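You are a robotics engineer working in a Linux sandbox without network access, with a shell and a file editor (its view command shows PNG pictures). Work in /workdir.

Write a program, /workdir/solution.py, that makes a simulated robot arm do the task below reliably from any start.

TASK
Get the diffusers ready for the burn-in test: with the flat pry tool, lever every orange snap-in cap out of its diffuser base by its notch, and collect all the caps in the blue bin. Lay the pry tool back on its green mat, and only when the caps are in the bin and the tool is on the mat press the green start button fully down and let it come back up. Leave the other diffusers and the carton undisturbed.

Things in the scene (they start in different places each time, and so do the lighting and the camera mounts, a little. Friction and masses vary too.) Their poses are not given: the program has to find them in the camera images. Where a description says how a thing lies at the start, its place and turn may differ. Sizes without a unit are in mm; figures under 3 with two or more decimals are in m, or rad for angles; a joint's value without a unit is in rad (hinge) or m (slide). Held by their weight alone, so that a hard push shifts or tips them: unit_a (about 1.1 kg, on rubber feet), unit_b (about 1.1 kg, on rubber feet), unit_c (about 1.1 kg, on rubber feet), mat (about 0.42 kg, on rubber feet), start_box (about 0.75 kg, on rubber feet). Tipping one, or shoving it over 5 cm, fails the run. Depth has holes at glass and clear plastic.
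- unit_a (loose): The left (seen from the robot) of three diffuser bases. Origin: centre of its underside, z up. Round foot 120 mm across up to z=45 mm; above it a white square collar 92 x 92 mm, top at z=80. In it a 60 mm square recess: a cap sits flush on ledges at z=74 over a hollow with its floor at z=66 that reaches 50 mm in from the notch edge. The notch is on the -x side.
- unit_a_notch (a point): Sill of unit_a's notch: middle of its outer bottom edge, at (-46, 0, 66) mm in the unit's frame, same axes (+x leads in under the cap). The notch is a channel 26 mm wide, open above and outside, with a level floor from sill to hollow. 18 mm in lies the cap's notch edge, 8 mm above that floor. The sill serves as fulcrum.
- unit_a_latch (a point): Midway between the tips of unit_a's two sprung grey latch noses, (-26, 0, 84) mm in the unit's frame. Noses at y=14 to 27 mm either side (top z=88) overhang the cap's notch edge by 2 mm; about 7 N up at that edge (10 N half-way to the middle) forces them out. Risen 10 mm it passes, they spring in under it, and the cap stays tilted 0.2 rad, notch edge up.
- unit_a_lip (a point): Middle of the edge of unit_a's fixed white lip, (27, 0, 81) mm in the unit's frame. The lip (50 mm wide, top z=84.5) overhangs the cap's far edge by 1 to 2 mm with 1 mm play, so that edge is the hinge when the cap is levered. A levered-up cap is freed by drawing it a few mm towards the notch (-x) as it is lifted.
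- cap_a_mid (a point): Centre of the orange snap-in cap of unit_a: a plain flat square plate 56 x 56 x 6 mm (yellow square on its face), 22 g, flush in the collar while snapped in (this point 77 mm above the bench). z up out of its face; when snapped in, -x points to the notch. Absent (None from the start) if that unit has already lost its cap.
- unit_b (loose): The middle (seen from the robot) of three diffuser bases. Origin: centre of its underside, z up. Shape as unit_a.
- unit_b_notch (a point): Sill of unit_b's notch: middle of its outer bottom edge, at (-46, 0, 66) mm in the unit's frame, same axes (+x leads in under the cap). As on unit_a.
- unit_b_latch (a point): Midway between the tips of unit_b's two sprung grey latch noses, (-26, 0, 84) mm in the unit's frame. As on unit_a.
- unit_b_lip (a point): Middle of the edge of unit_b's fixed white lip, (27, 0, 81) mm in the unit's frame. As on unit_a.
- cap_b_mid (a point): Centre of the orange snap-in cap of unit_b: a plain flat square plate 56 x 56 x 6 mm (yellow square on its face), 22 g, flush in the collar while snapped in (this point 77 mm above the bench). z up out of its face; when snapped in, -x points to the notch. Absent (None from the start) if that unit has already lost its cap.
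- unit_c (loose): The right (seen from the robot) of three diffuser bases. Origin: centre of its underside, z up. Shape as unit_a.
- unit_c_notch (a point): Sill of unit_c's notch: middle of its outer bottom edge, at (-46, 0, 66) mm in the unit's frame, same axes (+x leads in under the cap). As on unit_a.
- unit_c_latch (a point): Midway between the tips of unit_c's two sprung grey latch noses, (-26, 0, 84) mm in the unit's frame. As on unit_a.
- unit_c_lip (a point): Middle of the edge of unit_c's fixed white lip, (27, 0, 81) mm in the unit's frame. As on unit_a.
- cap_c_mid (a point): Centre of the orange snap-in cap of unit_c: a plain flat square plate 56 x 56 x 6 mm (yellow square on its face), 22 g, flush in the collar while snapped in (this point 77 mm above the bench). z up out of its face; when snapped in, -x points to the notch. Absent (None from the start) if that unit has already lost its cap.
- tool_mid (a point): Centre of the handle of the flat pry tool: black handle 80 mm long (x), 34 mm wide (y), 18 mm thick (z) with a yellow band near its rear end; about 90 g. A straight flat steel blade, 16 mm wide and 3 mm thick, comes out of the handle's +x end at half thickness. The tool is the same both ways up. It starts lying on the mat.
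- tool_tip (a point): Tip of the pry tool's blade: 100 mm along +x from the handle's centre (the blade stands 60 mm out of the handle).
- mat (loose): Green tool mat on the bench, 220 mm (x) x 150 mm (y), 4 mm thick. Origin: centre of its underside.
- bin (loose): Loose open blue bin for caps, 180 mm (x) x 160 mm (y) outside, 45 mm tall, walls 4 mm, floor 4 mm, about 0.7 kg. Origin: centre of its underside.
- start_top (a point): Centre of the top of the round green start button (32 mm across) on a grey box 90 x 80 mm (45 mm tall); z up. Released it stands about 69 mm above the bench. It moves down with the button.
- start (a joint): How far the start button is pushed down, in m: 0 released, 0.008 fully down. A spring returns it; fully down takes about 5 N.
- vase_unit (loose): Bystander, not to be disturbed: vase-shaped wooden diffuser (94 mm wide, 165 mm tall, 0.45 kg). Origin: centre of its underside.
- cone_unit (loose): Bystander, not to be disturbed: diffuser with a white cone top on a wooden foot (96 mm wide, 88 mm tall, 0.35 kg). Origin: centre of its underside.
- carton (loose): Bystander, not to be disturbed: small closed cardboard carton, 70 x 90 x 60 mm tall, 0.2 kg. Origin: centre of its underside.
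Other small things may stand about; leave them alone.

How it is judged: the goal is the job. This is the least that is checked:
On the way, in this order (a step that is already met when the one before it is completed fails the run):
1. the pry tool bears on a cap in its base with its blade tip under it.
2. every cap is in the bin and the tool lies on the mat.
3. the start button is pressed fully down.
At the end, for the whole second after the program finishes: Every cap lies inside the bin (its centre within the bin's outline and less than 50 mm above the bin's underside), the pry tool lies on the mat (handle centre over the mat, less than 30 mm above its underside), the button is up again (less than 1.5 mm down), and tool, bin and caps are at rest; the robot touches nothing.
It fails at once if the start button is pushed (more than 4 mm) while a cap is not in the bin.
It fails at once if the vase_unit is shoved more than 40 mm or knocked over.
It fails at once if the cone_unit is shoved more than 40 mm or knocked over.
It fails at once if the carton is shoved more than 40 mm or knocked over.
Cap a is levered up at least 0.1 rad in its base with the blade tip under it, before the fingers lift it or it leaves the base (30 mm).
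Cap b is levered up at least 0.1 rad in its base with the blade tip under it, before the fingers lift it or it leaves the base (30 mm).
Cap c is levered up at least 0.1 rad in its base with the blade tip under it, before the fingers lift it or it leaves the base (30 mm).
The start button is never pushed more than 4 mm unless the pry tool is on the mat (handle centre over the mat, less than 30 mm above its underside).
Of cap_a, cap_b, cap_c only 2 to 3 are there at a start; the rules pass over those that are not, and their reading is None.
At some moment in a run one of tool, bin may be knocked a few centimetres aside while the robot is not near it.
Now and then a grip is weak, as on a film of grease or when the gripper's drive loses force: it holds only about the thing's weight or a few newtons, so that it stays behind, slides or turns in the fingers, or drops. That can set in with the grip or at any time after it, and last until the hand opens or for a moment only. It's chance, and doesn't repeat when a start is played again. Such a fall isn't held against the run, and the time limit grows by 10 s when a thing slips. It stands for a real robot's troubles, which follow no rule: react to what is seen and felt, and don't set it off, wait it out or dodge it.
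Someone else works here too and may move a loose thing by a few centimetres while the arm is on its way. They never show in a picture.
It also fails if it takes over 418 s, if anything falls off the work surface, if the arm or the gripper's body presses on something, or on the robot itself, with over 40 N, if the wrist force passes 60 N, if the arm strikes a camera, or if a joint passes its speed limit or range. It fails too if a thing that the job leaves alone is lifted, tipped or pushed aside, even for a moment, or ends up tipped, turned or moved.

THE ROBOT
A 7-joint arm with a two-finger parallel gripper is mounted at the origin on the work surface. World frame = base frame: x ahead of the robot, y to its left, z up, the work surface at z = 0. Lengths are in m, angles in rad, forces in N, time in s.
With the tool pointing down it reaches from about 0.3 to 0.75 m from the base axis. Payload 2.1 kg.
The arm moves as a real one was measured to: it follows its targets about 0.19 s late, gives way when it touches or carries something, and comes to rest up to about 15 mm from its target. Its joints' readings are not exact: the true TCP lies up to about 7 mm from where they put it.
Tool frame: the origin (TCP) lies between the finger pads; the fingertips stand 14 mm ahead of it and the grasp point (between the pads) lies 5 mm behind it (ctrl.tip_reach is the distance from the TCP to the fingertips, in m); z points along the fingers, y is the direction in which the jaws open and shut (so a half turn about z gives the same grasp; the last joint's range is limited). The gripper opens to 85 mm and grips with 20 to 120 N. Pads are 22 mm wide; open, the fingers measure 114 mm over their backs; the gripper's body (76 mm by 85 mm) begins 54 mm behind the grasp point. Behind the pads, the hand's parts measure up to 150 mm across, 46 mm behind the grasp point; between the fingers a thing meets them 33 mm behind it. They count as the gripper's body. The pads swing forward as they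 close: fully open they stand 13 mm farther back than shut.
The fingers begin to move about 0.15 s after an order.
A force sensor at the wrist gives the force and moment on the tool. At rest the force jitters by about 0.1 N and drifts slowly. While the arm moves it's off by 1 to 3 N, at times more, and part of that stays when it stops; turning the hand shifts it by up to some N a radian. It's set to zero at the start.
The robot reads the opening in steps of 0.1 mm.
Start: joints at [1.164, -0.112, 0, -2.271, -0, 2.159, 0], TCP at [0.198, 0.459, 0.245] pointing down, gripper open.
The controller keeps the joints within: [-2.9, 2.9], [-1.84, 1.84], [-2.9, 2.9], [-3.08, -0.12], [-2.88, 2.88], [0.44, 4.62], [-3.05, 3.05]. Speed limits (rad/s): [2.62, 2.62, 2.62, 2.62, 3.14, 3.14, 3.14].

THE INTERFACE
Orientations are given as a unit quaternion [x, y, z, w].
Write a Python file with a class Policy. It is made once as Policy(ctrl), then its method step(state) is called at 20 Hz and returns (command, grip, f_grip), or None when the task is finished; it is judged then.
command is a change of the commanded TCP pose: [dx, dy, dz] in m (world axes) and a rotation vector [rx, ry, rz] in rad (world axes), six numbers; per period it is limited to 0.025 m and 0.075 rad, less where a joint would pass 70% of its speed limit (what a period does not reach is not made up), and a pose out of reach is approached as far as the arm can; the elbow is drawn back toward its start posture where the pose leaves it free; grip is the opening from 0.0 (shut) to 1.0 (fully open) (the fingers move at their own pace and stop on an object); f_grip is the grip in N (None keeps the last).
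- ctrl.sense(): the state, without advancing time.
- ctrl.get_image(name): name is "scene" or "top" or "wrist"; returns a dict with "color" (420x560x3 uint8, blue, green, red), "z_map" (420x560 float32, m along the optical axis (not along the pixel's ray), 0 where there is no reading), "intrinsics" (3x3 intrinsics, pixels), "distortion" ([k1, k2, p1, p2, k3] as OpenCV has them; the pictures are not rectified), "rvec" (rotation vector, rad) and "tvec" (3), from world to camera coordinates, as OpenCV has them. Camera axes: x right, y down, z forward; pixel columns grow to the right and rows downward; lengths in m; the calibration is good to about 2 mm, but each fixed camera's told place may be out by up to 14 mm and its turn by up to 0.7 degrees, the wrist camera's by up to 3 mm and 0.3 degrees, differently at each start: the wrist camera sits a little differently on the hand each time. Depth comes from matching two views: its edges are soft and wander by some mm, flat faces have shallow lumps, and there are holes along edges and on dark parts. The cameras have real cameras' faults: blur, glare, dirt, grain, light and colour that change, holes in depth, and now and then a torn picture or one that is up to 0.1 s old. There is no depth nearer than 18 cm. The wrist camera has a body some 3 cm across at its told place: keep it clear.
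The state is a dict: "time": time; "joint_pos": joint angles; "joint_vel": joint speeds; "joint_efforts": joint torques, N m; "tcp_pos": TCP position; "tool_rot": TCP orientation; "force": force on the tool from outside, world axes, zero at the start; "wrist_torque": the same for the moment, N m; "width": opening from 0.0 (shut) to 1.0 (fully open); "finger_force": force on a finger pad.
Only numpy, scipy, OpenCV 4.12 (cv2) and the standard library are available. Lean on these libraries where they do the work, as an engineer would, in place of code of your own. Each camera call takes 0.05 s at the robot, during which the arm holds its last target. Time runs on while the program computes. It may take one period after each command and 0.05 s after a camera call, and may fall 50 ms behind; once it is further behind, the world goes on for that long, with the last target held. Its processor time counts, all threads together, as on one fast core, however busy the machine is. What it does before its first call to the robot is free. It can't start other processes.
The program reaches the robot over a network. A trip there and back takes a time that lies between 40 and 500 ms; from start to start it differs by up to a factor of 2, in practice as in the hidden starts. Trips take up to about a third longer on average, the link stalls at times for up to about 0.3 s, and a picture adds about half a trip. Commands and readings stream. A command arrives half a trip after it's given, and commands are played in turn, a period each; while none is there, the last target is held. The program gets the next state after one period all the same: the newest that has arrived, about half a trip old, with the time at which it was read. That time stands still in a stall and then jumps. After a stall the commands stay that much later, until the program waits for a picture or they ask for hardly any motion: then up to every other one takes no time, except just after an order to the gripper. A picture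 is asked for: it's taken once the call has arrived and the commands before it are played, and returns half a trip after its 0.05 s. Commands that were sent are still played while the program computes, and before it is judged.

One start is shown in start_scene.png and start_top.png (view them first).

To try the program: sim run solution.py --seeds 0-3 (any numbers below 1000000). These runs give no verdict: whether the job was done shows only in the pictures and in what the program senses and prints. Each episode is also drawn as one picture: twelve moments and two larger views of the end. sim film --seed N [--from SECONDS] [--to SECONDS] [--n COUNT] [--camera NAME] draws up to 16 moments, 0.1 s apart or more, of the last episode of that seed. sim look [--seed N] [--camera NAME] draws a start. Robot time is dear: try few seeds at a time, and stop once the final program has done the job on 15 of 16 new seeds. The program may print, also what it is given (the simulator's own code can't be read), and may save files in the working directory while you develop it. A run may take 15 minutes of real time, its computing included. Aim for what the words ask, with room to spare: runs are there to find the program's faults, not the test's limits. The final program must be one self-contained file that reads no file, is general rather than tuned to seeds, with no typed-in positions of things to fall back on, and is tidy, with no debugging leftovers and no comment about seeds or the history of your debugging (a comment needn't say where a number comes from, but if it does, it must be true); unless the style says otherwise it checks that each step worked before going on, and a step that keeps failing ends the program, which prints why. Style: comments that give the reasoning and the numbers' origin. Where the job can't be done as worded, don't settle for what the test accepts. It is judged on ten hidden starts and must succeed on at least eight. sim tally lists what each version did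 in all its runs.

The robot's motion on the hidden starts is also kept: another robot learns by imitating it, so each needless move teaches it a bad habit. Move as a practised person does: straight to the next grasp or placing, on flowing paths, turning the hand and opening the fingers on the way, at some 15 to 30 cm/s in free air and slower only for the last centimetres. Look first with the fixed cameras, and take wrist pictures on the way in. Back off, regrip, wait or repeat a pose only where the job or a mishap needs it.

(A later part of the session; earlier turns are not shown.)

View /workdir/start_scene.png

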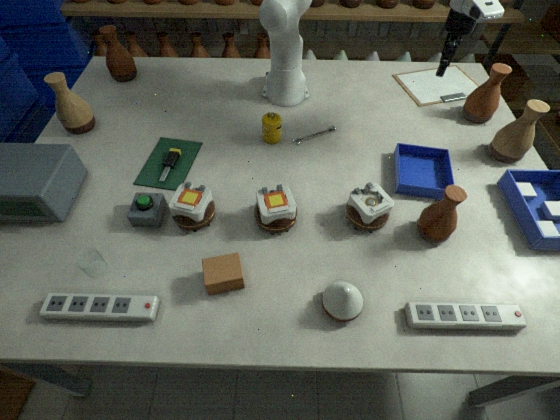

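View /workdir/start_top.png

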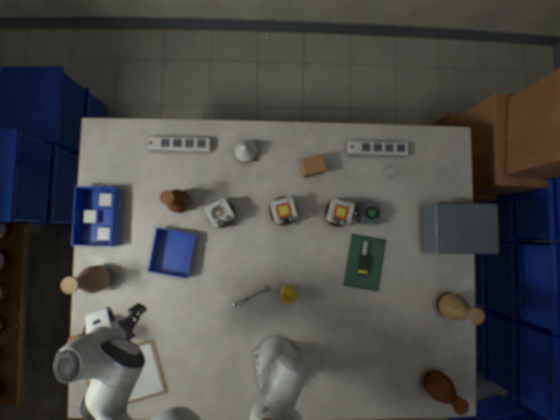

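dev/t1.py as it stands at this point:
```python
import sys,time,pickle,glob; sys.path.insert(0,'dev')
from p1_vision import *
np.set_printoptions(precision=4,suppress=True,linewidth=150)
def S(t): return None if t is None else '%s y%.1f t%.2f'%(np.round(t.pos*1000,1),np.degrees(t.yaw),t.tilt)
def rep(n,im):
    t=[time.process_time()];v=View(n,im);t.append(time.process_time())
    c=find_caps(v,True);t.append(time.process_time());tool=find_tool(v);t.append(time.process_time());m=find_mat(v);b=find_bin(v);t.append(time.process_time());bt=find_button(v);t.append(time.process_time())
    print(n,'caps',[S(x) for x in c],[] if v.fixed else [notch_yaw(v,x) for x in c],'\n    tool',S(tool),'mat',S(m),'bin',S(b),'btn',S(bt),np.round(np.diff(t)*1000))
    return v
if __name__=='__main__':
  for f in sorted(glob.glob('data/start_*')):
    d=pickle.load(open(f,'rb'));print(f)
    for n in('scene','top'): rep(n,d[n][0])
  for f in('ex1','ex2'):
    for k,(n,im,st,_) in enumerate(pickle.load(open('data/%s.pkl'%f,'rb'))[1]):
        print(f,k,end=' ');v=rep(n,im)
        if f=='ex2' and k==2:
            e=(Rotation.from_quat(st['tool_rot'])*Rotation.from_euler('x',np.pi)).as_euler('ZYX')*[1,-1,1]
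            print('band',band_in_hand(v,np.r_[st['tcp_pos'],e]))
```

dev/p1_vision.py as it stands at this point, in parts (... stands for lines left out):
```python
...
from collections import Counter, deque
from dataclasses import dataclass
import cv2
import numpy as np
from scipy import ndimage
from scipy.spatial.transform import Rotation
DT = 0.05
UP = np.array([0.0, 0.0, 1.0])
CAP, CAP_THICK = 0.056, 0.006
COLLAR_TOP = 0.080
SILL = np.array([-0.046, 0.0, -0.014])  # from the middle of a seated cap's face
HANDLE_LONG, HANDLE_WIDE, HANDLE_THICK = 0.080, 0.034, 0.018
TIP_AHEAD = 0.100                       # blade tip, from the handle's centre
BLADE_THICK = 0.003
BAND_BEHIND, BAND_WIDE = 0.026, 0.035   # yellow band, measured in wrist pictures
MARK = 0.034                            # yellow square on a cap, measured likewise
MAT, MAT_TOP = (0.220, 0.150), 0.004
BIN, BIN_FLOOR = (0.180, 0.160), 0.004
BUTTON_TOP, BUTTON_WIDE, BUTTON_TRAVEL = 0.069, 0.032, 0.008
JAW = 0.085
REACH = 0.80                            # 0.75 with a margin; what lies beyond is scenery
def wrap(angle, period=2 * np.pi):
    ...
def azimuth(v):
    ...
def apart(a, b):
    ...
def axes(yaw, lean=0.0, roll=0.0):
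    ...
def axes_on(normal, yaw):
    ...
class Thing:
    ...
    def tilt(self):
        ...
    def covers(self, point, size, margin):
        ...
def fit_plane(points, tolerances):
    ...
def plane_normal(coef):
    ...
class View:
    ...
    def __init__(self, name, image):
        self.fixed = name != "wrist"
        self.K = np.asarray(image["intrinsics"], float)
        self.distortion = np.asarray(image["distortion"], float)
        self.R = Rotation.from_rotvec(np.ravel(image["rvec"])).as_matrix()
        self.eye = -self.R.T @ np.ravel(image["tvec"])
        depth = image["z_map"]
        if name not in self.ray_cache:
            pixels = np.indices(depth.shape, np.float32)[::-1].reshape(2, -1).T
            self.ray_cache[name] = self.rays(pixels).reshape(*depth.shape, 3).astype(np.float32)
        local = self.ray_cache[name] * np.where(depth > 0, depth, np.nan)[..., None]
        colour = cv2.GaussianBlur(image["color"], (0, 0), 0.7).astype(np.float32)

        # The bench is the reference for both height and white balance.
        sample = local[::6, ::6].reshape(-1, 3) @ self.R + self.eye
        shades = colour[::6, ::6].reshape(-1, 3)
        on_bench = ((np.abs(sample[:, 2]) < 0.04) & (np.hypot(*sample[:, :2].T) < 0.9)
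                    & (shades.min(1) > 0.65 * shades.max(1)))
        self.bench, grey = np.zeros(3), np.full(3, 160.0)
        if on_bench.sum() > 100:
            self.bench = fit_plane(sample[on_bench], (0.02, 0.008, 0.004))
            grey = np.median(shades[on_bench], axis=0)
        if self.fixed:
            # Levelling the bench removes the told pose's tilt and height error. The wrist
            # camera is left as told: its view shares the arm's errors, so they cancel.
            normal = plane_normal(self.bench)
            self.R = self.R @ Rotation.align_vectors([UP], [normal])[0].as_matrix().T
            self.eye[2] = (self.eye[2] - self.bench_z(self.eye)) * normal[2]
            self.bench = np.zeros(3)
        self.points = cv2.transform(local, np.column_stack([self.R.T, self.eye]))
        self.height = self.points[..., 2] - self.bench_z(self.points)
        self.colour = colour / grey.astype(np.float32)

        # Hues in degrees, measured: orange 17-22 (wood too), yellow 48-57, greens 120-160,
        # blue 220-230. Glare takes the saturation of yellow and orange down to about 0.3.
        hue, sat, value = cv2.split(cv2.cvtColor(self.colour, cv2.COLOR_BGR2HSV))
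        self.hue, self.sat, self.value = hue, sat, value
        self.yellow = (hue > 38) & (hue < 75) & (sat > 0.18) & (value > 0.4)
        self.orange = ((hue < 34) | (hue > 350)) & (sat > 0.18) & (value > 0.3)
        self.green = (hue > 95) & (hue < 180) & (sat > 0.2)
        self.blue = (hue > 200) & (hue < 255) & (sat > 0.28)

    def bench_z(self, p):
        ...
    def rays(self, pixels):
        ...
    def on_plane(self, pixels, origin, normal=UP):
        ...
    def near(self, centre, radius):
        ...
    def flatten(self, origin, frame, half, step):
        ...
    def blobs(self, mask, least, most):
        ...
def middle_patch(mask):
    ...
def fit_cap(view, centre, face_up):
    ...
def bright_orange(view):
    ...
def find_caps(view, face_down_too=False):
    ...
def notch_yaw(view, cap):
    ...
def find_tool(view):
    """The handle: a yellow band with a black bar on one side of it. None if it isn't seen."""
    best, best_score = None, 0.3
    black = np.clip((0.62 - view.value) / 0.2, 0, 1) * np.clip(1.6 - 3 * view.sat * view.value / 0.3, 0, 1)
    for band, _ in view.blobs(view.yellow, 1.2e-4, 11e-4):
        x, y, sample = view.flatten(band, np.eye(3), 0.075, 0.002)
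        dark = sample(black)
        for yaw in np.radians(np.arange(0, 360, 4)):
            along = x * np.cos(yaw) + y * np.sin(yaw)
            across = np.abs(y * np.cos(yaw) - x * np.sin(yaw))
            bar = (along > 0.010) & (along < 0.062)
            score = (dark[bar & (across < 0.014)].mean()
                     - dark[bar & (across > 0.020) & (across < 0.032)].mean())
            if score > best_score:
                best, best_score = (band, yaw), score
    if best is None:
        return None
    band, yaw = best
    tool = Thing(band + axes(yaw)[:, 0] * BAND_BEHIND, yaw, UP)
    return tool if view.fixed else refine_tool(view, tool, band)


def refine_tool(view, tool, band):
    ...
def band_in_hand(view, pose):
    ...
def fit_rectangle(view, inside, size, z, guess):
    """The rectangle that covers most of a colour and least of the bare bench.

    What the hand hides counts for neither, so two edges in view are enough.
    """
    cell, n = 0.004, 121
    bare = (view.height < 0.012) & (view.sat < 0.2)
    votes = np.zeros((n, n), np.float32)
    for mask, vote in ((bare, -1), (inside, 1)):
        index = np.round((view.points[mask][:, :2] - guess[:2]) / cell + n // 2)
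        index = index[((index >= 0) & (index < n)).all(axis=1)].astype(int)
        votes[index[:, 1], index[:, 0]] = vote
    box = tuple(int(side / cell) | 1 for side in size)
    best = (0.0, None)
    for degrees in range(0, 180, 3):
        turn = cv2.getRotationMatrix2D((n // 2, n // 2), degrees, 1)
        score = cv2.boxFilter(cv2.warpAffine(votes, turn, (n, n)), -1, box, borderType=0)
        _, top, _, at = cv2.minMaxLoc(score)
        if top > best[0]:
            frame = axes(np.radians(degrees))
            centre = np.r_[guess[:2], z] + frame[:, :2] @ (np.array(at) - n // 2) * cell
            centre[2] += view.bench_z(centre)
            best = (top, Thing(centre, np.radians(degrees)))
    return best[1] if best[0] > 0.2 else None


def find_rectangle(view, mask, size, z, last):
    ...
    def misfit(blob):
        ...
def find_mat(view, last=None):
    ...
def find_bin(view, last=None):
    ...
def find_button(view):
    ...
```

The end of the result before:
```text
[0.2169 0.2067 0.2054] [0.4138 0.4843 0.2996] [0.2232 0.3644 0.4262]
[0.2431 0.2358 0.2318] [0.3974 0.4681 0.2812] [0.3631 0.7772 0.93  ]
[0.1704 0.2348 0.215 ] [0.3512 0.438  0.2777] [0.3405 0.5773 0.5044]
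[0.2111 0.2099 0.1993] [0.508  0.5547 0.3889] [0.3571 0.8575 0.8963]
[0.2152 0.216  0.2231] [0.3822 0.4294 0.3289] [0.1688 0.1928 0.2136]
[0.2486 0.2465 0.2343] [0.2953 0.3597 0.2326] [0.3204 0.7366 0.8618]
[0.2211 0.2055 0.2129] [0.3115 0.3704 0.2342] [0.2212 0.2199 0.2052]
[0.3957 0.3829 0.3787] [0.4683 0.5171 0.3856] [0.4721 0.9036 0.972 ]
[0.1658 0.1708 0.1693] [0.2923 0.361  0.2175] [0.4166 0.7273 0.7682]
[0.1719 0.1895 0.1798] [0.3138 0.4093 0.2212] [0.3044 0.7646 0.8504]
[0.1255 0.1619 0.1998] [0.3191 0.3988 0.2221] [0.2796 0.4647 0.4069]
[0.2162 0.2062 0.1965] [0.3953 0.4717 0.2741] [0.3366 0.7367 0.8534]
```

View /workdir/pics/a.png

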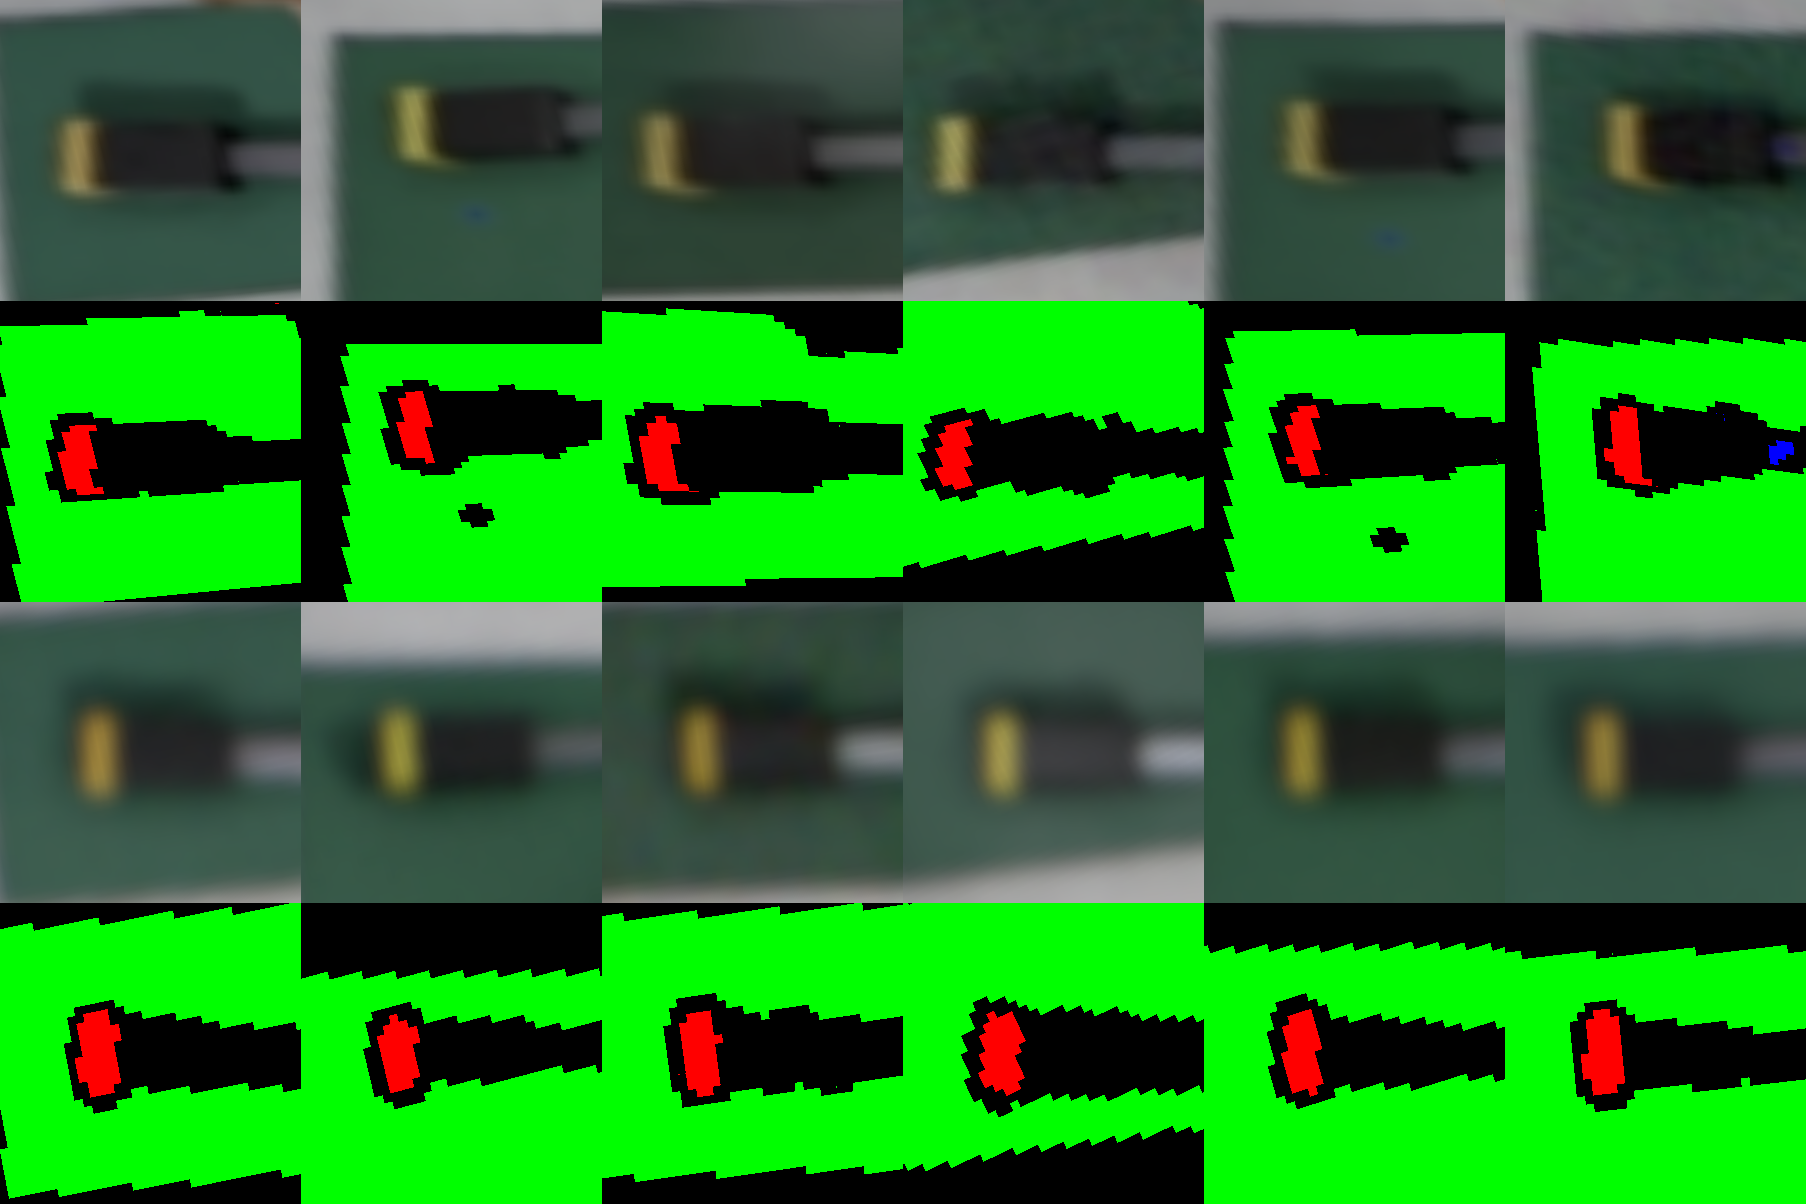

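```bash
cd /workdir; python3 - <<'E'
s=open('dev/p1_vision.py').read()
a=s.index("    best, best_score = None, 0.3");b=s.index("    if best is None:\n        return None\n    band, yaw")
s=s[:a]+'''    best, best_score = None, 0.3
    black = (view.value < 0.52) & (view.sat < 0.45) & ~view.green
    for band, _ in view.blobs(view.yellow, 1.2e-4, 11e-4):
        x, y, sample = view.flatten(band, np.eye(3), 0.075, 0.002)
        dark, yellow = sample(black), sample(view.yellow & (view.sat > 0.3))
        if yellow[np.hypot(x, y) < 0.005].mean() < 0.5:
            continue  # a brass rim or ring, not a solid band
        for yaw in np.radians(np.arange(0, 360, 4)):
            along = x * np.cos(yaw) + y * np.sin(yaw)
            across = np.abs(y * np.cos(yaw) - x * np.sin(yaw))
            bar = (along > 0.012) & (along < 0.062)
            score = (dark[bar & (across < 0.016)].mean()
                     - dark[bar & (across > 0.018) & (across < 0.034)].mean())
            if score > best_score:
                best, best_score = (band, yaw), score
'''+s[b:]
s=s.replace("(hue > 95) & (hue < 180) & (sat > 0.2)","(hue > 95) & (hue < 180) & (sat > 0.14) & (sat * value > 0.06)")
s=s.replace("(hue > 38) & (hue < 75)","(hue > 37) & (hue < 75)").replace("yellow 48-57","yellow 42-57")
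s=s.replace("(view.sat < 0.2)\n    votes","(view.sat < 0.14) & (view.value > 0.6)\n    votes")
open('dev/p1_vision.py','w').write(s)
E
python3 dev/t1.py | grep -o "^ex[12] [0-9]*\|tool [^m]*\|mat [^b]*" | tr '\n' ' ' | fold -w 200
cat > dev/p2_arm.py <<'E'

# ------------------------------------------------------------------------------- moving

# The arm's readings match Franka FR3 kinematics (modified DH: a, d, alpha).
DH = [(0, 0.333, 0), (0, 0, -np.pi / 2), (0, 0.316, np.pi / 2), (0.0825, 0, np.pi / 2),
      (-0.0825, 0.384, -np.pi / 2), (0, 0, np.pi / 2), (0.088, 0, np.pi / 2)]
FLANGE, TCP = 0.107, 0.2664
FINGERS_DOWN = Rotation.from_euler("x", np.pi)

# It behaves like springs in the joints plus one at the flange, working against dry friction.
# Rounded from a fit to joint torques and speeds in slow sweeps (N m/rad, N/m, N m).
JOINT_SPRING = np.diag([40.0, 30, 50, 25, 35, 25, 10])
FLANGE_SPRING = np.diag([400.0, 400, 400, 15, 15, 15])
FRICTION = np.array([0.8, 1.06, 0.77, 0.7, 0.82, 0.7, 0.25])
SAG = np.array([0.0, -0.86, -0.07, 0.34, 0.14, 0.0, -0.07])

FAST, BRISK, SLOW, CREEP = 0.28, 0.16, 0.06, 0.03  # m/s
TURN_RATE = 0.9                                    # rad/s
BLEND = np.hanning(11)[1:-1] / np.hanning(11).sum()


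def jacobians(q):
    """Jacobians of the TCP and of the flange."""
    link, pivots, spins = np.eye(4), [], []
    for (a, d, alpha), angle in zip(DH, q):
        ca, sa, c, s = np.cos(alpha), np.sin(alpha), np.cos(angle), np.sin(angle)
        link = link @ np.array([[c, -s, 0, a], [s * ca, c * ca, -sa, -sa * d],
                                [s * sa, c * sa, ca, ca * d], [0, 0, 0, 1]])
        pivots.append(link[:3, 3])
        spins.append(link[:3, 2])
    return [np.hstack([np.cross(spins, pivots[-1] + out * spins[-1] - pivots), spins]).T
            for out in (TCP, FLANGE)]


def turn_of(pose):
    return Rotation.from_euler("ZYX", [pose[3], -pose[4], pose[5]])


def twist(a, b):
    """The shift and the rotation vector that lead from pose a to pose b."""
    return np.r_[b[:3] - a[:3], (turn_of(b) * turn_of(a).inv()).as_rotvec()]


def hand(pos, yaw, lean=0.0, roll=0.0):
    """A pose, with its yaw counted so that the last joint stays inside its range of 3.05."""
    radial = azimuth(pos)
    return np.r_[pos, radial + np.clip(wrap(yaw - radial), -2.85, 2.85), lean, roll]


def shifted(pose, ahead=0.0, up=0.0):
    return pose + np.r_[ahead * np.cos(pose[3]), ahead * np.sin(pose[3]), up, 0, 0, 0]


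def finger_reach(opening):
    """How far the fingertips stand beyond the TCP: 14 mm shut, 1 mm open, on a circular arc."""
    return np.sqrt(0.0572 ** 2 - (opening / 2 - 0.0049) ** 2) - 0.043


class Arm:
    """Streams a smooth path to the robot and makes the soft, sticky arm follow it closely.

    The task moves `goal` along straight lines; a 0.45 s window rounds these into `wanted`,
    so that lines given one after another flow together. The generators yield once a period.
    """

    def __init__(self, state):
        self.pose = np.r_[np.zeros(3), azimuth(state["tcp_pos"]), 0.0, 0.0]
        self.read(state)
        self.goal = self.wanted = self.pose
        self.window = deque([self.pose] * len(BLEND), len(BLEND))
        self.past = deque([self.pose] * 22, 22)
        self.sliding = np.zeros(7)   # which way each joint last moved, -1 to 1
        self.trim = np.zeros(6)      # what the friction model leaves over
        self.trim_axes = np.eye(6)   # directions in which nothing is being touched
        self.sent = self.target(*jacobians(state["joint_pos"]))
        self.opening, self.squeeze = JAW, 40.0

    def read(self, state):
        self.state = state
        turn = Rotation.from_quat(state["tool_rot"]) * FINGERS_DOWN
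        yaw, pitch, roll = turn.as_euler("ZYX")
        self.pose = np.r_[state["tcp_pos"], self.pose[3] + wrap(yaw - self.pose[3]), -pitch, roll]
        self.force = np.asarray(state["force"])
        self.width = state["width"] * JAW

    def target(self, tcp_jacobian, flange_jacobian):
        """The wanted pose plus the spring stretch that friction and sag take up.

        Uncorrected they leave the hand 5 to 10 mm short, more than the notch allows. Only 90%
        of the friction is made up, so that the arm doesn't run past its goal.
        """
        spring = JOINT_SPRING + flange_jacobian.T @ FLANGE_SPRING @ flange_jacobian
        lead = self.trim + tcp_jacobian @ np.linalg.solve(spring, 0.9 * FRICTION * self.sliding + SAG)
        return self.wanted[:3] + lead[:3], Rotation.from_rotvec(lead[3:]) * turn_of(self.wanted)

    def command(self):
        self.window.append(self.goal)
        before, self.wanted = self.wanted, BLEND @ self.window
        self.past.append(self.wanted)
        q = self.state["joint_pos"]
        q = q + np.linalg.pinv(jacobians(q)[0], 0.02) @ twist(self.pose, self.wanted)
        tcp_jacobian, flange_jacobian = jacobians(q)
        inverse = np.linalg.pinv(tcp_jacobian, 0.02)
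        push = inverse @ twist(before, self.wanted) / 0.002

        # The reading belongs to a command sent 0.3 to 1.1 s ago; the nearest of those is
        # taken, so that the link's varying delay isn't mistaken for an error.
        due = np.array(self.past)[:-5]
        if np.abs(np.diff(due[:, :3], axis=0)).max() < 0.1 * DT:
            due = np.vstack([due, (due[1:] + due[:-1]) / 2])
            nearest = due[np.linalg.norm((due - self.pose) * [1, 1, 1, 0.2, 0.2, 0.2], axis=1).argmin()]
            error = self.trim_axes @ twist(self.pose, nearest)
            limit = np.repeat([0.015, 0.04], 3)
            self.trim = np.clip(self.trim + 1.0 * DT * error, -limit, limit)
        self.sliding = np.clip(self.sliding + np.clip(push, -0.5, 0.5), -1, 1)

        pos, turn = self.target(tcp_jacobian, flange_jacobian)
        shift, spin = pos - self.sent[0], (turn * self.sent[1].inv()).as_rotvec()
        # Stay under the controller's limits (25 mm, 0.075 rad, 70% of 2.62 rad/s), since
        # whatever it cuts off is lost.
        scale = 1 / max(1, np.linalg.norm(shift) / 0.024, np.linalg.norm(spin) / 0.072,
                        np.abs(inverse @ np.r_[shift, spin]).max() / (1.6 * DT))
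        self.sent = self.sent[0] + scale * shift, Rotation.from_rotvec(scale * spin) * self.sent[1]
        return scale * np.r_[shift, spin], float(np.clip(self.opening / JAW, 0, 1)), self.squeeze

    def line(self, pose, speed, turn_rate=TURN_RATE):
        change = twist(self.goal, pose)
        turn = max(np.linalg.norm(change[3:]), abs(pose[3] - self.goal[3]))
        seconds = max(np.linalg.norm(change[:3]) / speed, turn / turn_rate)
        for goal in np.linspace(self.goal, pose, int(np.ceil(seconds / DT)) + 1)[1:]:
            self.goal = goal
            yield

    def hold(self, seconds):
        for _ in range(round(seconds / DT)):
            yield

    def finish(self):
        """Let the window run out, so that the goal itself has been sent."""
        yield from self.hold((len(BLEND) - 1) * DT)

    def settle(self, tolerance, patience=1.2):
        """Wait until the readings show the arm at its goal, or stopped short of it."""
        yield from self.finish()
        for _ in range(round(patience / DT)):
            if np.linalg.norm(self.pose[:3] - self.goal[:3]) < tolerance:
                break
            yield

    def halt(self):
        """Give up the path and stay where the arm is, which also takes off any pressure."""
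        self.goal = self.pose
        self.window.extend([self.pose] * len(BLEND))

    def caught_up(self):
        """After a picture every command has been played."""
        self.past.extend([self.wanted] * len(self.past))

E
cat > dev/p3_task.py <<'E'

# ------------------------------------------------------------------------------- the job

GRIP_AHEAD = 0.012   # the steel blade puts the tool's centre of mass ahead of the handle's
TOOL_SQUEEZE, CAP_SQUEEZE = 110.0, 30.0
ENTRY_PITCH = np.radians(-5)  # tip down, so that the tip and not the sill finds the floor
ENTRY, DEPTH = 0.009, 0.037   # tip past the sill: mid-channel, then 19 mm under the cap
# At this depth and pitch the tip raises the cap's edge by 14 mm (10 mm passes the latch)
# and the handle's rear end is still 17 mm above the bench.
LEVER_PITCH = np.radians(25)
PRELOAD = 0.003      # the arm's stiffness of about 1 N/mm turns this into a light pressure
LOOK_LEAN = 0.35     # brings what lies ahead out from behind the fingers
TRIES = 5


class Mishap(Exception):
    """A step didn't work; it is tried again after a fresh look."""


class GiveUp(Exception):
    pass


@dataclass(eq=False)
class Cap:
    thing: Thing
    levered: bool = False


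def same_way(yaw, towards):
    """Of a square's four headings, the one nearest to another heading."""
    return towards + wrap(yaw - towards, np.pi / 2)


def nearest(things, pos, within):
    return min((t for t in things if apart(t.pos, pos) < within),
               key=lambda t: apart(t.pos, pos), default=None)


def fingertip_floor(view, pos, yaw, opening):
    """The lowest that the fingertips can go at a place before the hand meets something."""
    x, y, z = ((view.near(pos, 0.11) - np.r_[pos[:2], 0]) @ axes(yaw)).T
    out = np.abs(y) - opening / 2
    # The hand's underside above its fingertips: pads, the linkage flaring out, the body.
    under = np.full(len(z), np.inf)
    under[(np.abs(x) < 0.04) & (np.abs(y) < 0.045)] = 0.06
    linkage = (np.abs(x) < 0.02) & (out > 0.010) & (out < 0.036)
    under[linkage] = 0.010 + 1.5 * (out[linkage] - 0.010)
    under[(np.abs(x) < 0.011) & (out > -0.001) & (out <= 0.010)] = 0.0
    levels = np.sort((z - under)[np.isfinite(under)])
    # The 40 highest points are left out as stray depth.
    return max(levels[-40] if len(levels) > 40 else 0.0, view.bench_z(pos))


class Policy:
    def __init__(self, ctrl):
        self.ctrl = ctrl
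        self.arm = None
        self.job = self.run()
        self.tool = self.mat = self.bin = self.button = None
        self.caps = []          # those not yet in the bin
        self.binned = 0
        self.skyline = None     # (points, heights) of what stands on the bench
        self.held = None        # width of what is in the fingers
        self.tip = None         # blade tip in the hand frame, while the tool is held
        self.regrip = False     # the tool is held, but not well enough to lever with
        self.tool_pitch = 0.0
        self.side_error = 0.0   # where the wrist camera sees the middle of the jaws

    def step(self, state):
        if self.arm is None:
            self.arm = Arm(state)
        self.arm.read(state)
        try:
            next(self.job)
        except StopIteration:
            return None
        except GiveUp as why:
            print(f"Giving up: {why}")
            return None
        return self.arm.command()

    def say(self, text):
        print(f"{self.arm.state['time']:5.1f} s: {text}")

    def run(self):
        """Always do the first thing that is still undone, so any mishap leads back into the job."""
        self.survey()
        failures = Counter()
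        while True:
            task, *subject = self.next_task()
            try:
                if (yield from task(*subject)):
                    self.say("done")
                    return
            except Mishap as why:
                self.say(f"{task.__name__}: {why}")
                failures[task.__name__, self.binned, sum(c.levered for c in self.caps)] += 1
                yield from self.back_off()
                if max(failures.values()) >= TRIES:
                    raise GiveUp(f"{task.__name__} failed {TRIES} times, last because {why}")
                self.survey()

    def next_task(self):
        # Right to left: the tool starts on the right, and the wrist camera's depth is
        # complete only to the left of the fingers.
        caps = sorted(self.caps, key=lambda cap: azimuth(cap.thing.pos))
        seated = [cap for cap in caps if not cap.levered]
        if self.tip is not None:
            return (self.lever, seated[0]) if seated and not self.regrip else (self.lay_tool,)
        if seated or not self.mat.covers(self.tool.pos, MAT, 0.01) or self.tool.pos[2] > 0.04:
            return (self.take_tool,)
        return (self.collect, caps[0]) if caps else (self.press_start,)

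    # --- looking

    def picture(self, name):
        view = View(name, self.ctrl.get_image(name))
        self.arm.read(self.ctrl.sense())
        self.arm.caught_up()
        return view

    def survey(self):
        """Find everything with the fixed cameras: the sharper one first, then the one above."""
        found = dict(tool=None, mat=None, bin=None, button=None)
        if self.tip is not None:
            found["tool"] = self.tool
        first = self.skyline is None
        loose = []
        for name in ("scene", "top", "scene", "top"):
            view = self.picture(name)
            found["tool"] = found["tool"] or find_tool(view)
            found["mat"] = found["mat"] or find_mat(view, self.mat)
            found["bin"] = found["bin"] or find_bin(view, self.bin)
            found["button"] = found["button"] or find_button(view)
            loose += [cap for cap in find_caps(view, not first) if not nearest(loose, cap.pos, 0.045)]
            self.bin = found["bin"] or self.bin
            if self.bin:
                loose = [cap for cap in loose
                         if cap.pos[2] > 0.04 or not self.bin.covers(cap.pos, BIN, 0.01)]
            if self.skyline is None:
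                self.skyline = self.find_skyline(view)
            # A start has two or three caps: with two, the other camera has to agree.
            expected = (3 if name == "scene" else 2) if first else len(self.caps)
            if all(found.values()) and len(loose) >= expected:
                break
        for name, thing in found.items():
            if not (thing or getattr(self, name)):
                raise GiveUp(f"neither fixed camera shows the {name}")
            setattr(self, name, thing or getattr(self, name))
        if first and not loose:
            raise GiveUp("neither fixed camera shows a cap")
        self.update_caps(loose, first)

    def update_caps(self, seen, first):
        """Match the caps seen outside the bin with those known."""
        unseen = []
        for cap in self.caps:
            thing = nearest(seen, cap.thing.pos, 0.07)
            if thing:
                cap.thing = thing
                seen = [other for other in seen if other is not thing]
            else:
                unseen.append(cap)
        for thing in seen:
            dropped = next((cap for cap in unseen if cap.levered), None)
            if dropped:
                dropped.thing = thing
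                unseen.remove(dropped)
            else:
                self.caps.append(Cap(thing, not first and abs(thing.pos[2] - COLLAR_TOP) > 0.015))

    @staticmethod
    def find_skyline(view):
        """Points on whatever stands on the bench; anything over 0.2 m is the robot."""
        solid = cv2.erode(((view.height > 0.03) & (view.height < 0.2)).astype(np.uint8), np.ones((3, 3)))
        points = view.points[::2, ::2][solid[::2, ::2] > 0]
        radius = np.hypot(*points[:, :2].T)
        return points[(radius > 0.18) & (radius < 0.95)]

    def look(self, find, what, steady=0.0):
        """Take a wrist picture at the end of the present move; a spoilt one is taken again."""
        yield from self.arm.finish()
        yield from self.arm.hold(steady)
        for _ in range(3):
            view = self.picture("wrist")
            self.check_hold()
            found = find(view)
            if found:
                return found, view
        raise Mishap(f"the wrist camera doesn't show the {what}")

    # --- moving with care

    def headroom(self, pose):
        """How much higher the hand must be at a pose to pass 25 mm over everything."""
        frame = axes(*pose[3:])
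        parts = [(frame @ [0, 0, -0.02], 0.065)]
        if self.tip is not None:
            parts.append((frame @ self.tip, 0.04))
        lift = 0.0
        for offset, radius in parts:
            at = pose[:3] + offset
            under = self.skyline[np.hypot(*(self.skyline[:, :2] - at[:2]).T) < radius]
            lift = max(lift, under[:, 2].max(initial=0.0) + 0.025 - at[2])
        return lift

    def travel(self, pose):
        """Go to a pose in free air: straight, but bowed over tall things and round the base."""
        pose = shifted(pose, up=self.headroom(pose))
        way = np.linspace(self.arm.goal, pose, 13)
        bow = np.sin(np.linspace(0, np.pi, 13))
        radius = np.hypot(*way[:, :2].T)
        way[:, :2] *= (1 + bow * max(0.0, 0.38 - radius[3:-3].min()) / radius)[:, None]
        way[:, 2] += bow * max(self.headroom(p) / b for p, b in zip(way[3:-2], bow[3:-2]))
        for point in way[1:]:
            yield from self.watched(self.arm.line(point, FAST))

    def watched(self, motion, limit=None):
        """Run a motion, but stop if the load is lost or the force changes by over a limit."""
        before = self.arm.force
        for _ in motion:
            yield
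            self.check_hold()
            if limit and np.linalg.norm(self.arm.force - before) > limit:
                self.arm.halt()
                raise Mishap("the hand met something")

    def check_hold(self):
        if self.held and self.arm.width < self.held - 0.008:
            self.held = self.tip = None
            raise Mishap("it slipped out of the fingers")

    def weak(self):
        return self.arm.state["finger_force"] < 0.4 * self.arm.squeeze

    def grip(self, squeeze, widths):
        """Close the fingers and check by their force and width that they have the thing."""
        arm = self.arm
        arm.opening, arm.squeeze = 0.0, squeeze
        for _ in range(round(2.0 / DT)):
            yield
            if not self.weak() or arm.width < 0.005:
                break
        if self.weak() or not widths[0] < arm.width < widths[1]:
            raise Mishap(f"no firm grip ({arm.width * 1000:.0f} mm, {arm.state['finger_force']:.0f} N)")
        self.held = arm.width

    def release(self, opening):
        """Open the fingers; they start 0.15 s after the order and need as long again."""
        self.arm.opening = opening
        self.held = self.tip = None
        yield from self.arm.hold(0.3)

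    def back_off(self):
        """After a mishap: let go of what isn't held properly and rise out of the cameras' way."""
        arm = self.arm
        arm.trim_axes = np.eye(6)
        if self.held is None:
            yield from self.release(max(arm.opening, min(arm.width + 0.016, JAW)))
        yield from arm.line(shifted(arm.goal, up=max(0.0, 0.12 - arm.goal[2])), BRISK)
        yield from arm.line(shifted(arm.goal, up=max(0.0, 0.18 - arm.goal[2])), FAST)
        yield from arm.finish()

    # --- the tool

    def take_tool(self):
        arm, opening = self.arm, 0.060
        arm.opening = opening
        # From 0.11 m above, the whole handle shows clear of the fingers and has depth.
        above = self.tool.pos + axes(self.tool.yaw) @ [GRIP_AHEAD + 0.01, 0, 0.11]
        yield from self.travel(hand(above, self.tool.yaw))
        tool, view = yield from self.look(
            lambda view: nearest(filter(None, [find_tool(view)]), self.tool.pos, 0.12), "tool", 0.1)
        self.tool = tool

        frame = axes_on(tool.normal, tool.yaw)
        centre = tool.pos - frame[:, 2] * HANDLE_THICK / 2
        spot = centre + frame[:, 0] * GRIP_AHEAD - frame[:, 1] * self.side_error
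        floor = fingertip_floor(view, spot, tool.yaw, opening)
        # The pads cover the handle's sides to within 3 mm of what it lies on.
        spot[2] = max(spot[2] - 0.006, floor + 0.003) + finger_reach(HANDLE_WIDE)
        grasp = hand(spot, tool.yaw, np.clip(np.arcsin(frame[2, 0]), -0.5, 0.5))
        yield from arm.line(shifted(grasp, up=0.04), BRISK)
        yield from self.watched(self.descend(grasp), 15)
        yield from self.grip(TOOL_SQUEEZE, (0.012, 0.040))

        in_hand = (centre + frame[:, 0] * TIP_AHEAD - arm.pose[:3]) @ axes(*arm.pose[3:])
        self.tip = np.array([in_hand[0], 0.0, in_hand[2]])
        self.tool_pitch = 0.0
        self.regrip = self.held < 0.026 or abs(self.tip[2]) > 0.012
        self.say("tool gripped")
        if tool.pos[2] > 0.05:
            # It may be hanging in a notch, so it is drawn out before it is lifted.
            yield from self.watched(arm.line(shifted(grasp, -0.03, 0.002), SLOW))
        yield from self.watched(arm.line(shifted(arm.goal, up=max(0.03, 0.10 - grasp[2])), FAST))

    def descend(self, pose, tolerance=0.003):
        yield from self.arm.line(shifted(pose, up=0.012), BRISK)
        yield from self.arm.line(pose, SLOW)
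        yield from self.arm.settle(tolerance, 0.8)

    def check_tool(self, view):
        """Update where the tool sits in the hand; True if it's fit to lever with."""
        band = band_in_hand(view, self.arm.pose)
        if band is None:
            self.regrip = True
            return False
        # The band's upper face is 9.5 mm above the blade's axis while the tool hasn't turned.
        sunk = self.tip[2] + 0.0095 - band[2]
        self.tool_pitch = float(np.clip(np.arctan2(sunk, -band[0]), -0.5, 0.5))
        self.tip[:2] = band[0] + BAND_BEHIND + TIP_AHEAD, band[1]
        if abs(sunk) > 0.004 or abs(self.tip[0] + GRIP_AHEAD - TIP_AHEAD) > 0.012 or self.weak():
            self.regrip = True
        else:
            self.side_error, self.tool_pitch = band[1], 0.0
        return not self.regrip

    def blade(self, sill, yaw, depth, height, pitch):
        """The hand pose that has the blade's underside at a height over the sill.

        Tip down, the height is that of the tip; tip up, the blade pivots on the sill.
        """
        frame = axes(yaw, pitch)
        run = frame[:, 0] if pitch > 0 else axes(yaw)[:, 0]
        tip = sill + UP * height + run * depth + frame[:, 2] * BLADE_THICK / 2
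        return hand(tip - frame @ self.tip, yaw, pitch)

    def lever(self, cap):
        arm = self.arm
        # The fingers and handle hide what lies straight ahead, so the base is looked at
        # while the hand is still 0.115 m to its right, on the way in.
        yaw = same_way(cap.thing.yaw, azimuth(cap.thing.pos))
        yield from self.travel(hand(cap.thing.pos + axes(yaw) @ [-0.06, -0.115, 0.085], yaw, LOOK_LEAN))

        def find_base(view):
            thing = nearest(find_caps(view), cap.thing.pos, 0.09)
            if thing and thing.tilt < 0.12:
                thing.yaw = notch_yaw(view, thing)
            return thing if thing and thing.yaw is not None else None

        cap.thing, view = yield from self.look(find_base, "cap and its notch", 0.2)
        if not self.check_tool(view):
            self.say("the tool has shifted in the fingers")
            return
        if cap.thing.tilt >= 0.12:
            cap.levered = True
            return
        yaw = cap.thing.yaw
        sill = cap.thing.pos + axes(yaw) @ SILL

        def at(depth, height, pitch=ENTRY_PITCH):
            return self.blade(sill, yaw, depth, height, pitch)

        # Come down into the open part of the channel: a miss then only presses on the base,
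        # which it stands, whereas 9 N from the side would tip it. Latches are 22 mm high.
        yield from self.watched(arm.line(at(ENTRY, 0.055), FAST))
        yield from self.watched(arm.line(at(ENTRY, 0.028), BRISK))
        yield from self.watched(arm.line(at(ENTRY, 0.010), CREEP))
        free = arm.force
        side = axes(yaw)[:, 1]
        arm.trim_axes = np.diag([1.0, 1, 0, 0, 0, 1])
        yield from self.watched(arm.line(at(ENTRY, -PRELOAD), CREEP), 10)
        yield from self.watched(arm.settle(0.0, 0.4), 12)
        off = (arm.pose[:3] + axes(*arm.pose[3:]) @ self.tip - sill) @ axes(yaw) - [ENTRY, 0, BLADE_THICK / 2]
        self.say(f"touch {np.round(off * 1000, 1)} F {np.round((arm.force - free) @ axes(yaw), 1)}")
        if off[2] > 0.007:
            raise Mishap("the blade missed the notch")

        arm.trim_axes = np.zeros((6, 6))
        yield from self.watched(arm.line(at(DEPTH, -PRELOAD), CREEP), 14)
        self.say("in")
        for pitch in np.linspace(0, LEVER_PITCH, 7):
            yield from self.watched(arm.line(at(DEPTH, -PRELOAD, pitch), SLOW, 0.35), 25)
        yield from self.watched(arm.hold(0.3), 25)
        self.say("levered")
        yield from self.watched(arm.line(at(DEPTH - 0.008, 0.002, 0.25), SLOW, 0.6))
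        yield from self.watched(arm.line(at(0.0, 0.008, 0.2), SLOW))
        arm.trim_axes = np.eye(6)
        yield from self.watched(arm.line(at(-0.005, 0.05, 0.25), BRISK))
        cap.levered = True

    def lay_tool(self):
        arm = self.arm

        def place(mat):
            # Along the mat, with the tool's own middle (30 mm ahead of the handle's) on the
            # mat's: a knock of a few centimetres then leaves it on the mat.
            yaw = azimuth(mat.pos) / 2 + wrap(mat.yaw - azimuth(mat.pos) / 2, np.pi)
            ahead = TIP_AHEAD - 0.02 - self.tip[0]
            return hand(mat.pos + axes(yaw) @ [ahead, 0, HANDLE_THICK / 2 - self.tip[2]], yaw)

        yield from self.travel(shifted(place(self.mat), up=0.11))
        self.mat, view = yield from self.look(lambda view: find_mat(view, self.mat), "mat")
        self.check_tool(view)
        down = place(self.mat)
        down[4] = -self.tool_pitch
        if self.held < 0.026:
            # Gripped on edge: rolled past its tipping angle of 0.5 rad, it falls flat.
            down[2] += 0.018
            down[5] = 0.65
        yield from arm.line(shifted(down, up=0.04), BRISK)
        yield from self.watched(self.descend(down, 0.004), 20)
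        self.tool = Thing(down[:3] + axes(down[3]) @ [self.tip[0] - TIP_AHEAD, 0, 0.009], down[3], UP)
        yield from self.release(0.060)
        self.say("tool laid on the mat")
        yield from arm.line(shifted(down, up=0.08), FAST)

    # --- the caps

    def plan_cap_grasp(self, view, cap, opening):
        """Of the four ways to take a cap, the one that gets most of its edges between the pads."""
        options = []
        for yaw in same_way(cap.yaw, azimuth(cap.pos)) + np.array([0, 0.5, -0.5, 1]) * np.pi:
            frame = axes_on(cap.normal, yaw)
            # A tilted cap is taken half-way to its high edge, where it stands clear.
            spot = cap.pos + frame[:, 0] * np.clip(frame[2, 0] * 0.1, -0.014, 0.014)
            spot -= frame[:, 1] * self.side_error
            floor = fingertip_floor(view, spot, yaw, opening)
            tips = max(floor, spot[2] - 0.010) - 0.001
            bite = min(spot[2] - tips - abs(frame[2, 1]) * CAP / 2, 0.006)
            spot[2] = tips + finger_reach(CAP)
            options.append((bite - 0.001 * abs(yaw - azimuth(cap.pos)), hand(spot, yaw), frame))
        return max(options, key=lambda option: option[0])[1:]

    def collect(self, cap):
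        arm, opening = self.arm, 0.070
        arm.opening = opening
        yaw = same_way(cap.thing.yaw, azimuth(cap.thing.pos))
        # The least height at which the cap has depth (0.18 m from the camera), with a margin.
        yield from self.travel(hand(cap.thing.pos + axes(yaw) @ [-0.005, 0, 0.095], yaw, 0.12))
        cap.thing, view = yield from self.look(
            lambda view: nearest(find_caps(view, True), cap.thing.pos, 0.09), "cap", 0.15)
        self.say(f"cap {cap.thing.pos} tilt {cap.thing.tilt:.2f}")
        if (cap.thing.tilt < 0.12 and abs(cap.thing.pos[2] - view.bench_z(cap.thing.pos) - COLLAR_TOP) < 0.005
                and notch_yaw(view, cap.thing) is not None):
            cap.levered = False
            raise Mishap("the cap is still snapped in")

        grasp, frame = self.plan_cap_grasp(view, cap.thing, opening)
        yield from arm.line(shifted(grasp, up=0.035), BRISK)
        yield from self.watched(self.descend(grasp), 15)
        yield from self.grip(CAP_SQUEEZE, (CAP - 0.006, CAP + 0.006))
        if cap.thing.tilt > 0.1:
            # Uphill along its own plane frees the far edge from under the lip.
            free = shifted(grasp, np.sign(frame[2, 0]) * 0.007, 0.003)
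            yield from self.watched(arm.line(free, 0.02), 15)
        yield from self.watched(arm.line(shifted(arm.goal, up=0.012), SLOW), 15)
        yield from self.watched(arm.line(shifted(arm.goal, up=max(0.03, 0.12 - arm.goal[2])), BRISK))
        offset = (cap.thing.pos - grasp[:3]) @ axes(grasp[3])

        def place(box):
            yaw = same_way(box.yaw, azimuth(box.pos))
            pos = box.pos - axes(yaw) @ [offset[0], 0, 0] + UP * (0.022 + CAP_THICK * self.binned)
            return hand(pos, yaw)

        yield from self.travel(shifted(place(self.bin), up=0.11))
        self.bin, view = yield from self.look(lambda view: find_bin(view, self.bin), "bin")
        down = place(self.bin)
        yield from self.watched(arm.line(shifted(down, up=0.05), FAST))
        yield from self.watched(arm.line(down, BRISK), 20)
        yield from self.watched(arm.finish(), 20)
        yield from self.release(opening)
        self.caps.remove(cap)
        self.binned += 1
        self.say(f"cap {self.binned} in the bin")
        yield from arm.line(shifted(down, up=0.08), FAST)

    # --- the button

    def press_start(self):
        arm = self.arm
        yield from arm.finish()
        self.survey()
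        if self.next_task()[0] != self.press_start:
            raise Mishap("not everything is in its place")
        arm.opening, arm.squeeze = 0.0, 40.0
        yaw = azimuth(self.button.pos)
        yield from self.travel(hand(self.button.pos + axes(yaw) @ [0, 0, 0.095], yaw, 0.15))
        self.button, view = yield from self.look(
            lambda view: nearest(filter(None, [find_button(view)]), self.button.pos, 0.1), "button", 0.1)
        touch = hand(self.button.pos + axes(yaw) @ [0, -self.side_error, self.ctrl.tip_reach], yaw)
        yield from arm.line(shifted(touch, up=0.03), BRISK)
        yield from self.watched(arm.line(shifted(touch, up=0.008), SLOW), 15)
        free = arm.force[2]
        arm.trim_axes = np.diag([1.0, 1, 0, 1, 1, 1])
        # Twice the spring's 5 N can only come from the end stop.
        for beyond in (0.012, 0.018, 0.024):
            yield from self.watched(arm.line(shifted(touch, up=-BUTTON_TRAVEL - beyond), CREEP), 35)
            yield from self.watched(arm.settle(0.0, 0.4), 35)
            self.say(f"press {arm.force[2] - free:.1f} {touch[2] - arm.pose[2]:.4f}")
            if arm.force[2] - free > 9:
                break
        if arm.force[2] - free <= 9 or abs(touch[2] - arm.pose[2] - BUTTON_TRAVEL) > 0.007:
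            raise Mishap("the button didn't reach its stop")
        arm.trim_axes = np.eye(6)
        yield from arm.line(shifted(touch, up=0.01), SLOW)
        yield from arm.line(shifted(touch, 0.02, 0.08), FAST)
        after, _ = yield from self.look(find_button, "button")
        if after.pos[2] < self.button.pos[2] - 0.004:
            raise Mishap("the button stayed down")
        return True
E
cat > dev/wrap.py <<'E'

# ---- development logging
import pickle as _pk, os as _os, time as _tm, traceback as _tb
_P=Policy
class _C:
    def __init__(s,c,pol): s.c=c; s.tip_reach=c.tip_reach; s.pol=pol
    def sense(s): return s.c.sense()
    def get_image(s,n):
        im=s.c.get_image(n); s.pol.pics.append((n,im,s.c.sense(),len(s.pol.log))); return im
class Policy(_P):
    def __init__(s,ctrl):
        s.log=[];s.pics=[];s.said=[]; _P.__init__(s,_C(ctrl,s))
    def say(s,t):
        s.said.append((len(s.log),t)); _P.say(s,t)
    def inject(s,out): return out
    def step(s,st):
        try: out=_P.step(s,st)
        except Exception: print(_tb.format_exc()); out=None
        if out is None or st['time']>300:
            f='/workdir/data/r_%d_%d.pkl'%(_tm.time()%1e6,_os.getpid()); _pk.dump((s.log,s.pics,s.said),open(f,'wb')); print(f); return None
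        out=s.inject(out)
        a=s.arm; s.log.append((st,a.wanted.copy(),a.pose.copy(),a.trim.copy(),a.sliding.copy(),out[0],out[1],None if s.tip is None else s.tip.copy()))
        return out
E
cat > dev/build.sh <<'E'
cd /workdir; cat dev/p1_vision.py dev/p2_arm.py dev/p3_task.py > solution.py; cat solution.py dev/wrap.py $1 > dev/run.py
E
sh dev/build.sh; sim run dev/run.py --seeds 1
```

```text
tool [ 425.8 -327.8   19.5] y12.0 t0.00  mat [ 450.4 -327.8    4. ] y9.0 t0.00  tool [ 433.2 -331.2   16.7] y12.0 t0.00  mat [ 457.2 -332.3    4. ] y6.0 t0.00  tool [ 410.5 -427.6   18.9] y12.0 t0.00 
 mat [ 430.8 -401.3    4. ] y12.0 t0.00  tool [ 401.4 -416.5   20.3] y12.0 t0.00  mat [ 419.8 -389.     4. ] y12.0 t0.00  tool [ 321.6 -341.3   21. ] y4.0 t0.00  mat [ 334.5 -346.4    4. ] y6.0 t0.00 
 tool [ 331.1 -344.5   12.4] y4.0 t0.00  mat [ 345.8 -349.     4. ] y6.0 t0.00  tool [ 387.  -323.6   18.8] y20.0 t0.00  mat [ 410.5 -337.1    4. ] y18.0 t0.00  tool [ 401.1 -317.1   11.5] y24.0 t0.00
  mat [ 424.1 -332.6    4. ] y18.0 t0.00  tool [ 395.7 -444.1   23.7] y16.0 t0.00  mat [ 405.6 -432.3    4. ] y15.0 t0.00  tool [ 383.7 -444.7   14.3] y16.0 t0.00  mat [ 398.6 -429.9    4. ] y15.0 t0.
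00  tool [ 390.5 -410.4   17.7] y4.0 t0.00  mat [ 409.  -399.2    4. ] y3.0 t0.00  tool [ 381.3 -407.9   20.3] y4.0 t0.00  mat [ 394.5 -395.3    4. ] y3.0 t0.00  ex1 0 tool [558.2 157.5  47.5] y192.0 
t0.21  mat None  ex1 1 tool [582.3 189.9  61.1] y96.0 t0.31  mat None  ex1 2 tool [ 406.5 -428.9   26.7] y9.6 t0.01  mat [ 423.  -403.5    8.3] y12.0 t0.00  ex1 3 tool [ 406.5 -429.1   26.7] y9.5 t0.0
1  mat [ 420.9 -404.2    8.4] y12.0 t0.00  ex1 4 tool [ 410.7 -430.3   13.8] y12.0 t0.03  mat [ 425.3 -398.8    8.9] y12.0 t0.00  ex1 5 tool None  mat None  ex1 6 tool None  mat None  ex1 7 tool [ 408
.5 -424.6   26.9] y7.8 t0.02  mat [ 422.2 -403.1    8.8] y12.0 t0.00  ex1 8 tool None  mat [ 417.9 -405.8   10.5] y12.0 t0.00  ex1 9 tool [ 562.7 -215.2   64.6] y152.0 t0.91  mat [ 427.6 -400.     9.1
] y12.0 t0.00  ex1 10 tool [633.3  47.2  56. ] y190.9 t0.99  mat None  ex1 11 tool [ 411.3 -422.7   17.4] y8.0 t0.00  mat [ 432.2 -403.4    4. ] y12.0 t0.00  ex2 0 tool [ 406.8 -429.6   26.7] y8.8 t0.
01  mat [ 421.4 -399.6    8.7] y12.0 t0.00  ex2 1 tool None  mat None  ex2 2 tool None  mat None  ex2 3 tool [ 407.5 -430.8   26.9] y6.5 t0.02  mat [ 420.9 -400.6    8.8] y12.0 t0.00  ex2 4 tool None 
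 mat [ 426.8 -397.5    9.5] y9.0 t0.00  ex2 5 tool None  mat None  ex2 6 tool None  mat None  ex2 7 tool [ 413.  -427.8   20. ] y8.0 t0.00  mat [ 431.8 -400.3    4. ] y12.0 t0.00  ex2 8 tool [ 402.7 -
418.7   17.6] y8.0 t0.00  mat [ 419.2 -389.5    4. ] y12.0 t0.00  ex2 9 tool None  mat None  ex2 10 tool [809.8  81.8  16.4] y28.0 t0.00  mat None  ex2 11 tool None  mat None  seed 1: ran (64.31 s, 0.35 s of it while the program computed)
  peaks (forces smoothed over 0.04 s; joint_speed as a share of its limit): {'wrist_N': 11.14, 'joint_speed': 0.43}; upsets: ['bin knocked at 40.0 s']
  printed:
      8.5 s: tool gripped
     13.8 s: touch [-2.1 -2.7 -1.1] F [ 0.3 -0.9  0.9]
     14.7 s: in
     16.8 s: levered
     22.8 s: touch [ 0.6 -1.2 -0.7] F [ 0.1 -1.3  1.8]
     23.8 s: in
     25.8 s: levered
     31.8 s: tool laid on the mat
     34.3 s: cap [ 0.57858518 -0.23709571  0.09062605] tilt 0.17
     37.1 s: collect: no firm grip (3 mm, 1 N)
     40.6 s: cap [ 0.58116817 -0.23599393  0.09055742] tilt 0.17
     43.4 s: collect: no firm grip (1 mm, 2 N)
     46.7 s: cap [ 0.5809347  -0.23828562  0.09065398] tilt 0.17
     49.4 s: collect: no firm grip (15 mm, 12 N)
     52.8 s: cap [ 0.5844538  -0.2354063   0.09071824] tilt 0.17
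     55.5 s: collect: no firm grip (21 mm, 12 N)
     58.9 s: cap [ 0.58700569 -0.23474456  0.09077087] tilt 0.17
     61.5 s: collect: no firm grip (28 mm, 12 N)
    Giving up: collect failed 5 times, last because no firm grip (28 mm, 12 N)
    /workdir/data/r_222660_5797.pkl
seed 1 drawn, picture: /workdir/pics/film_9_1.png
1 run
```

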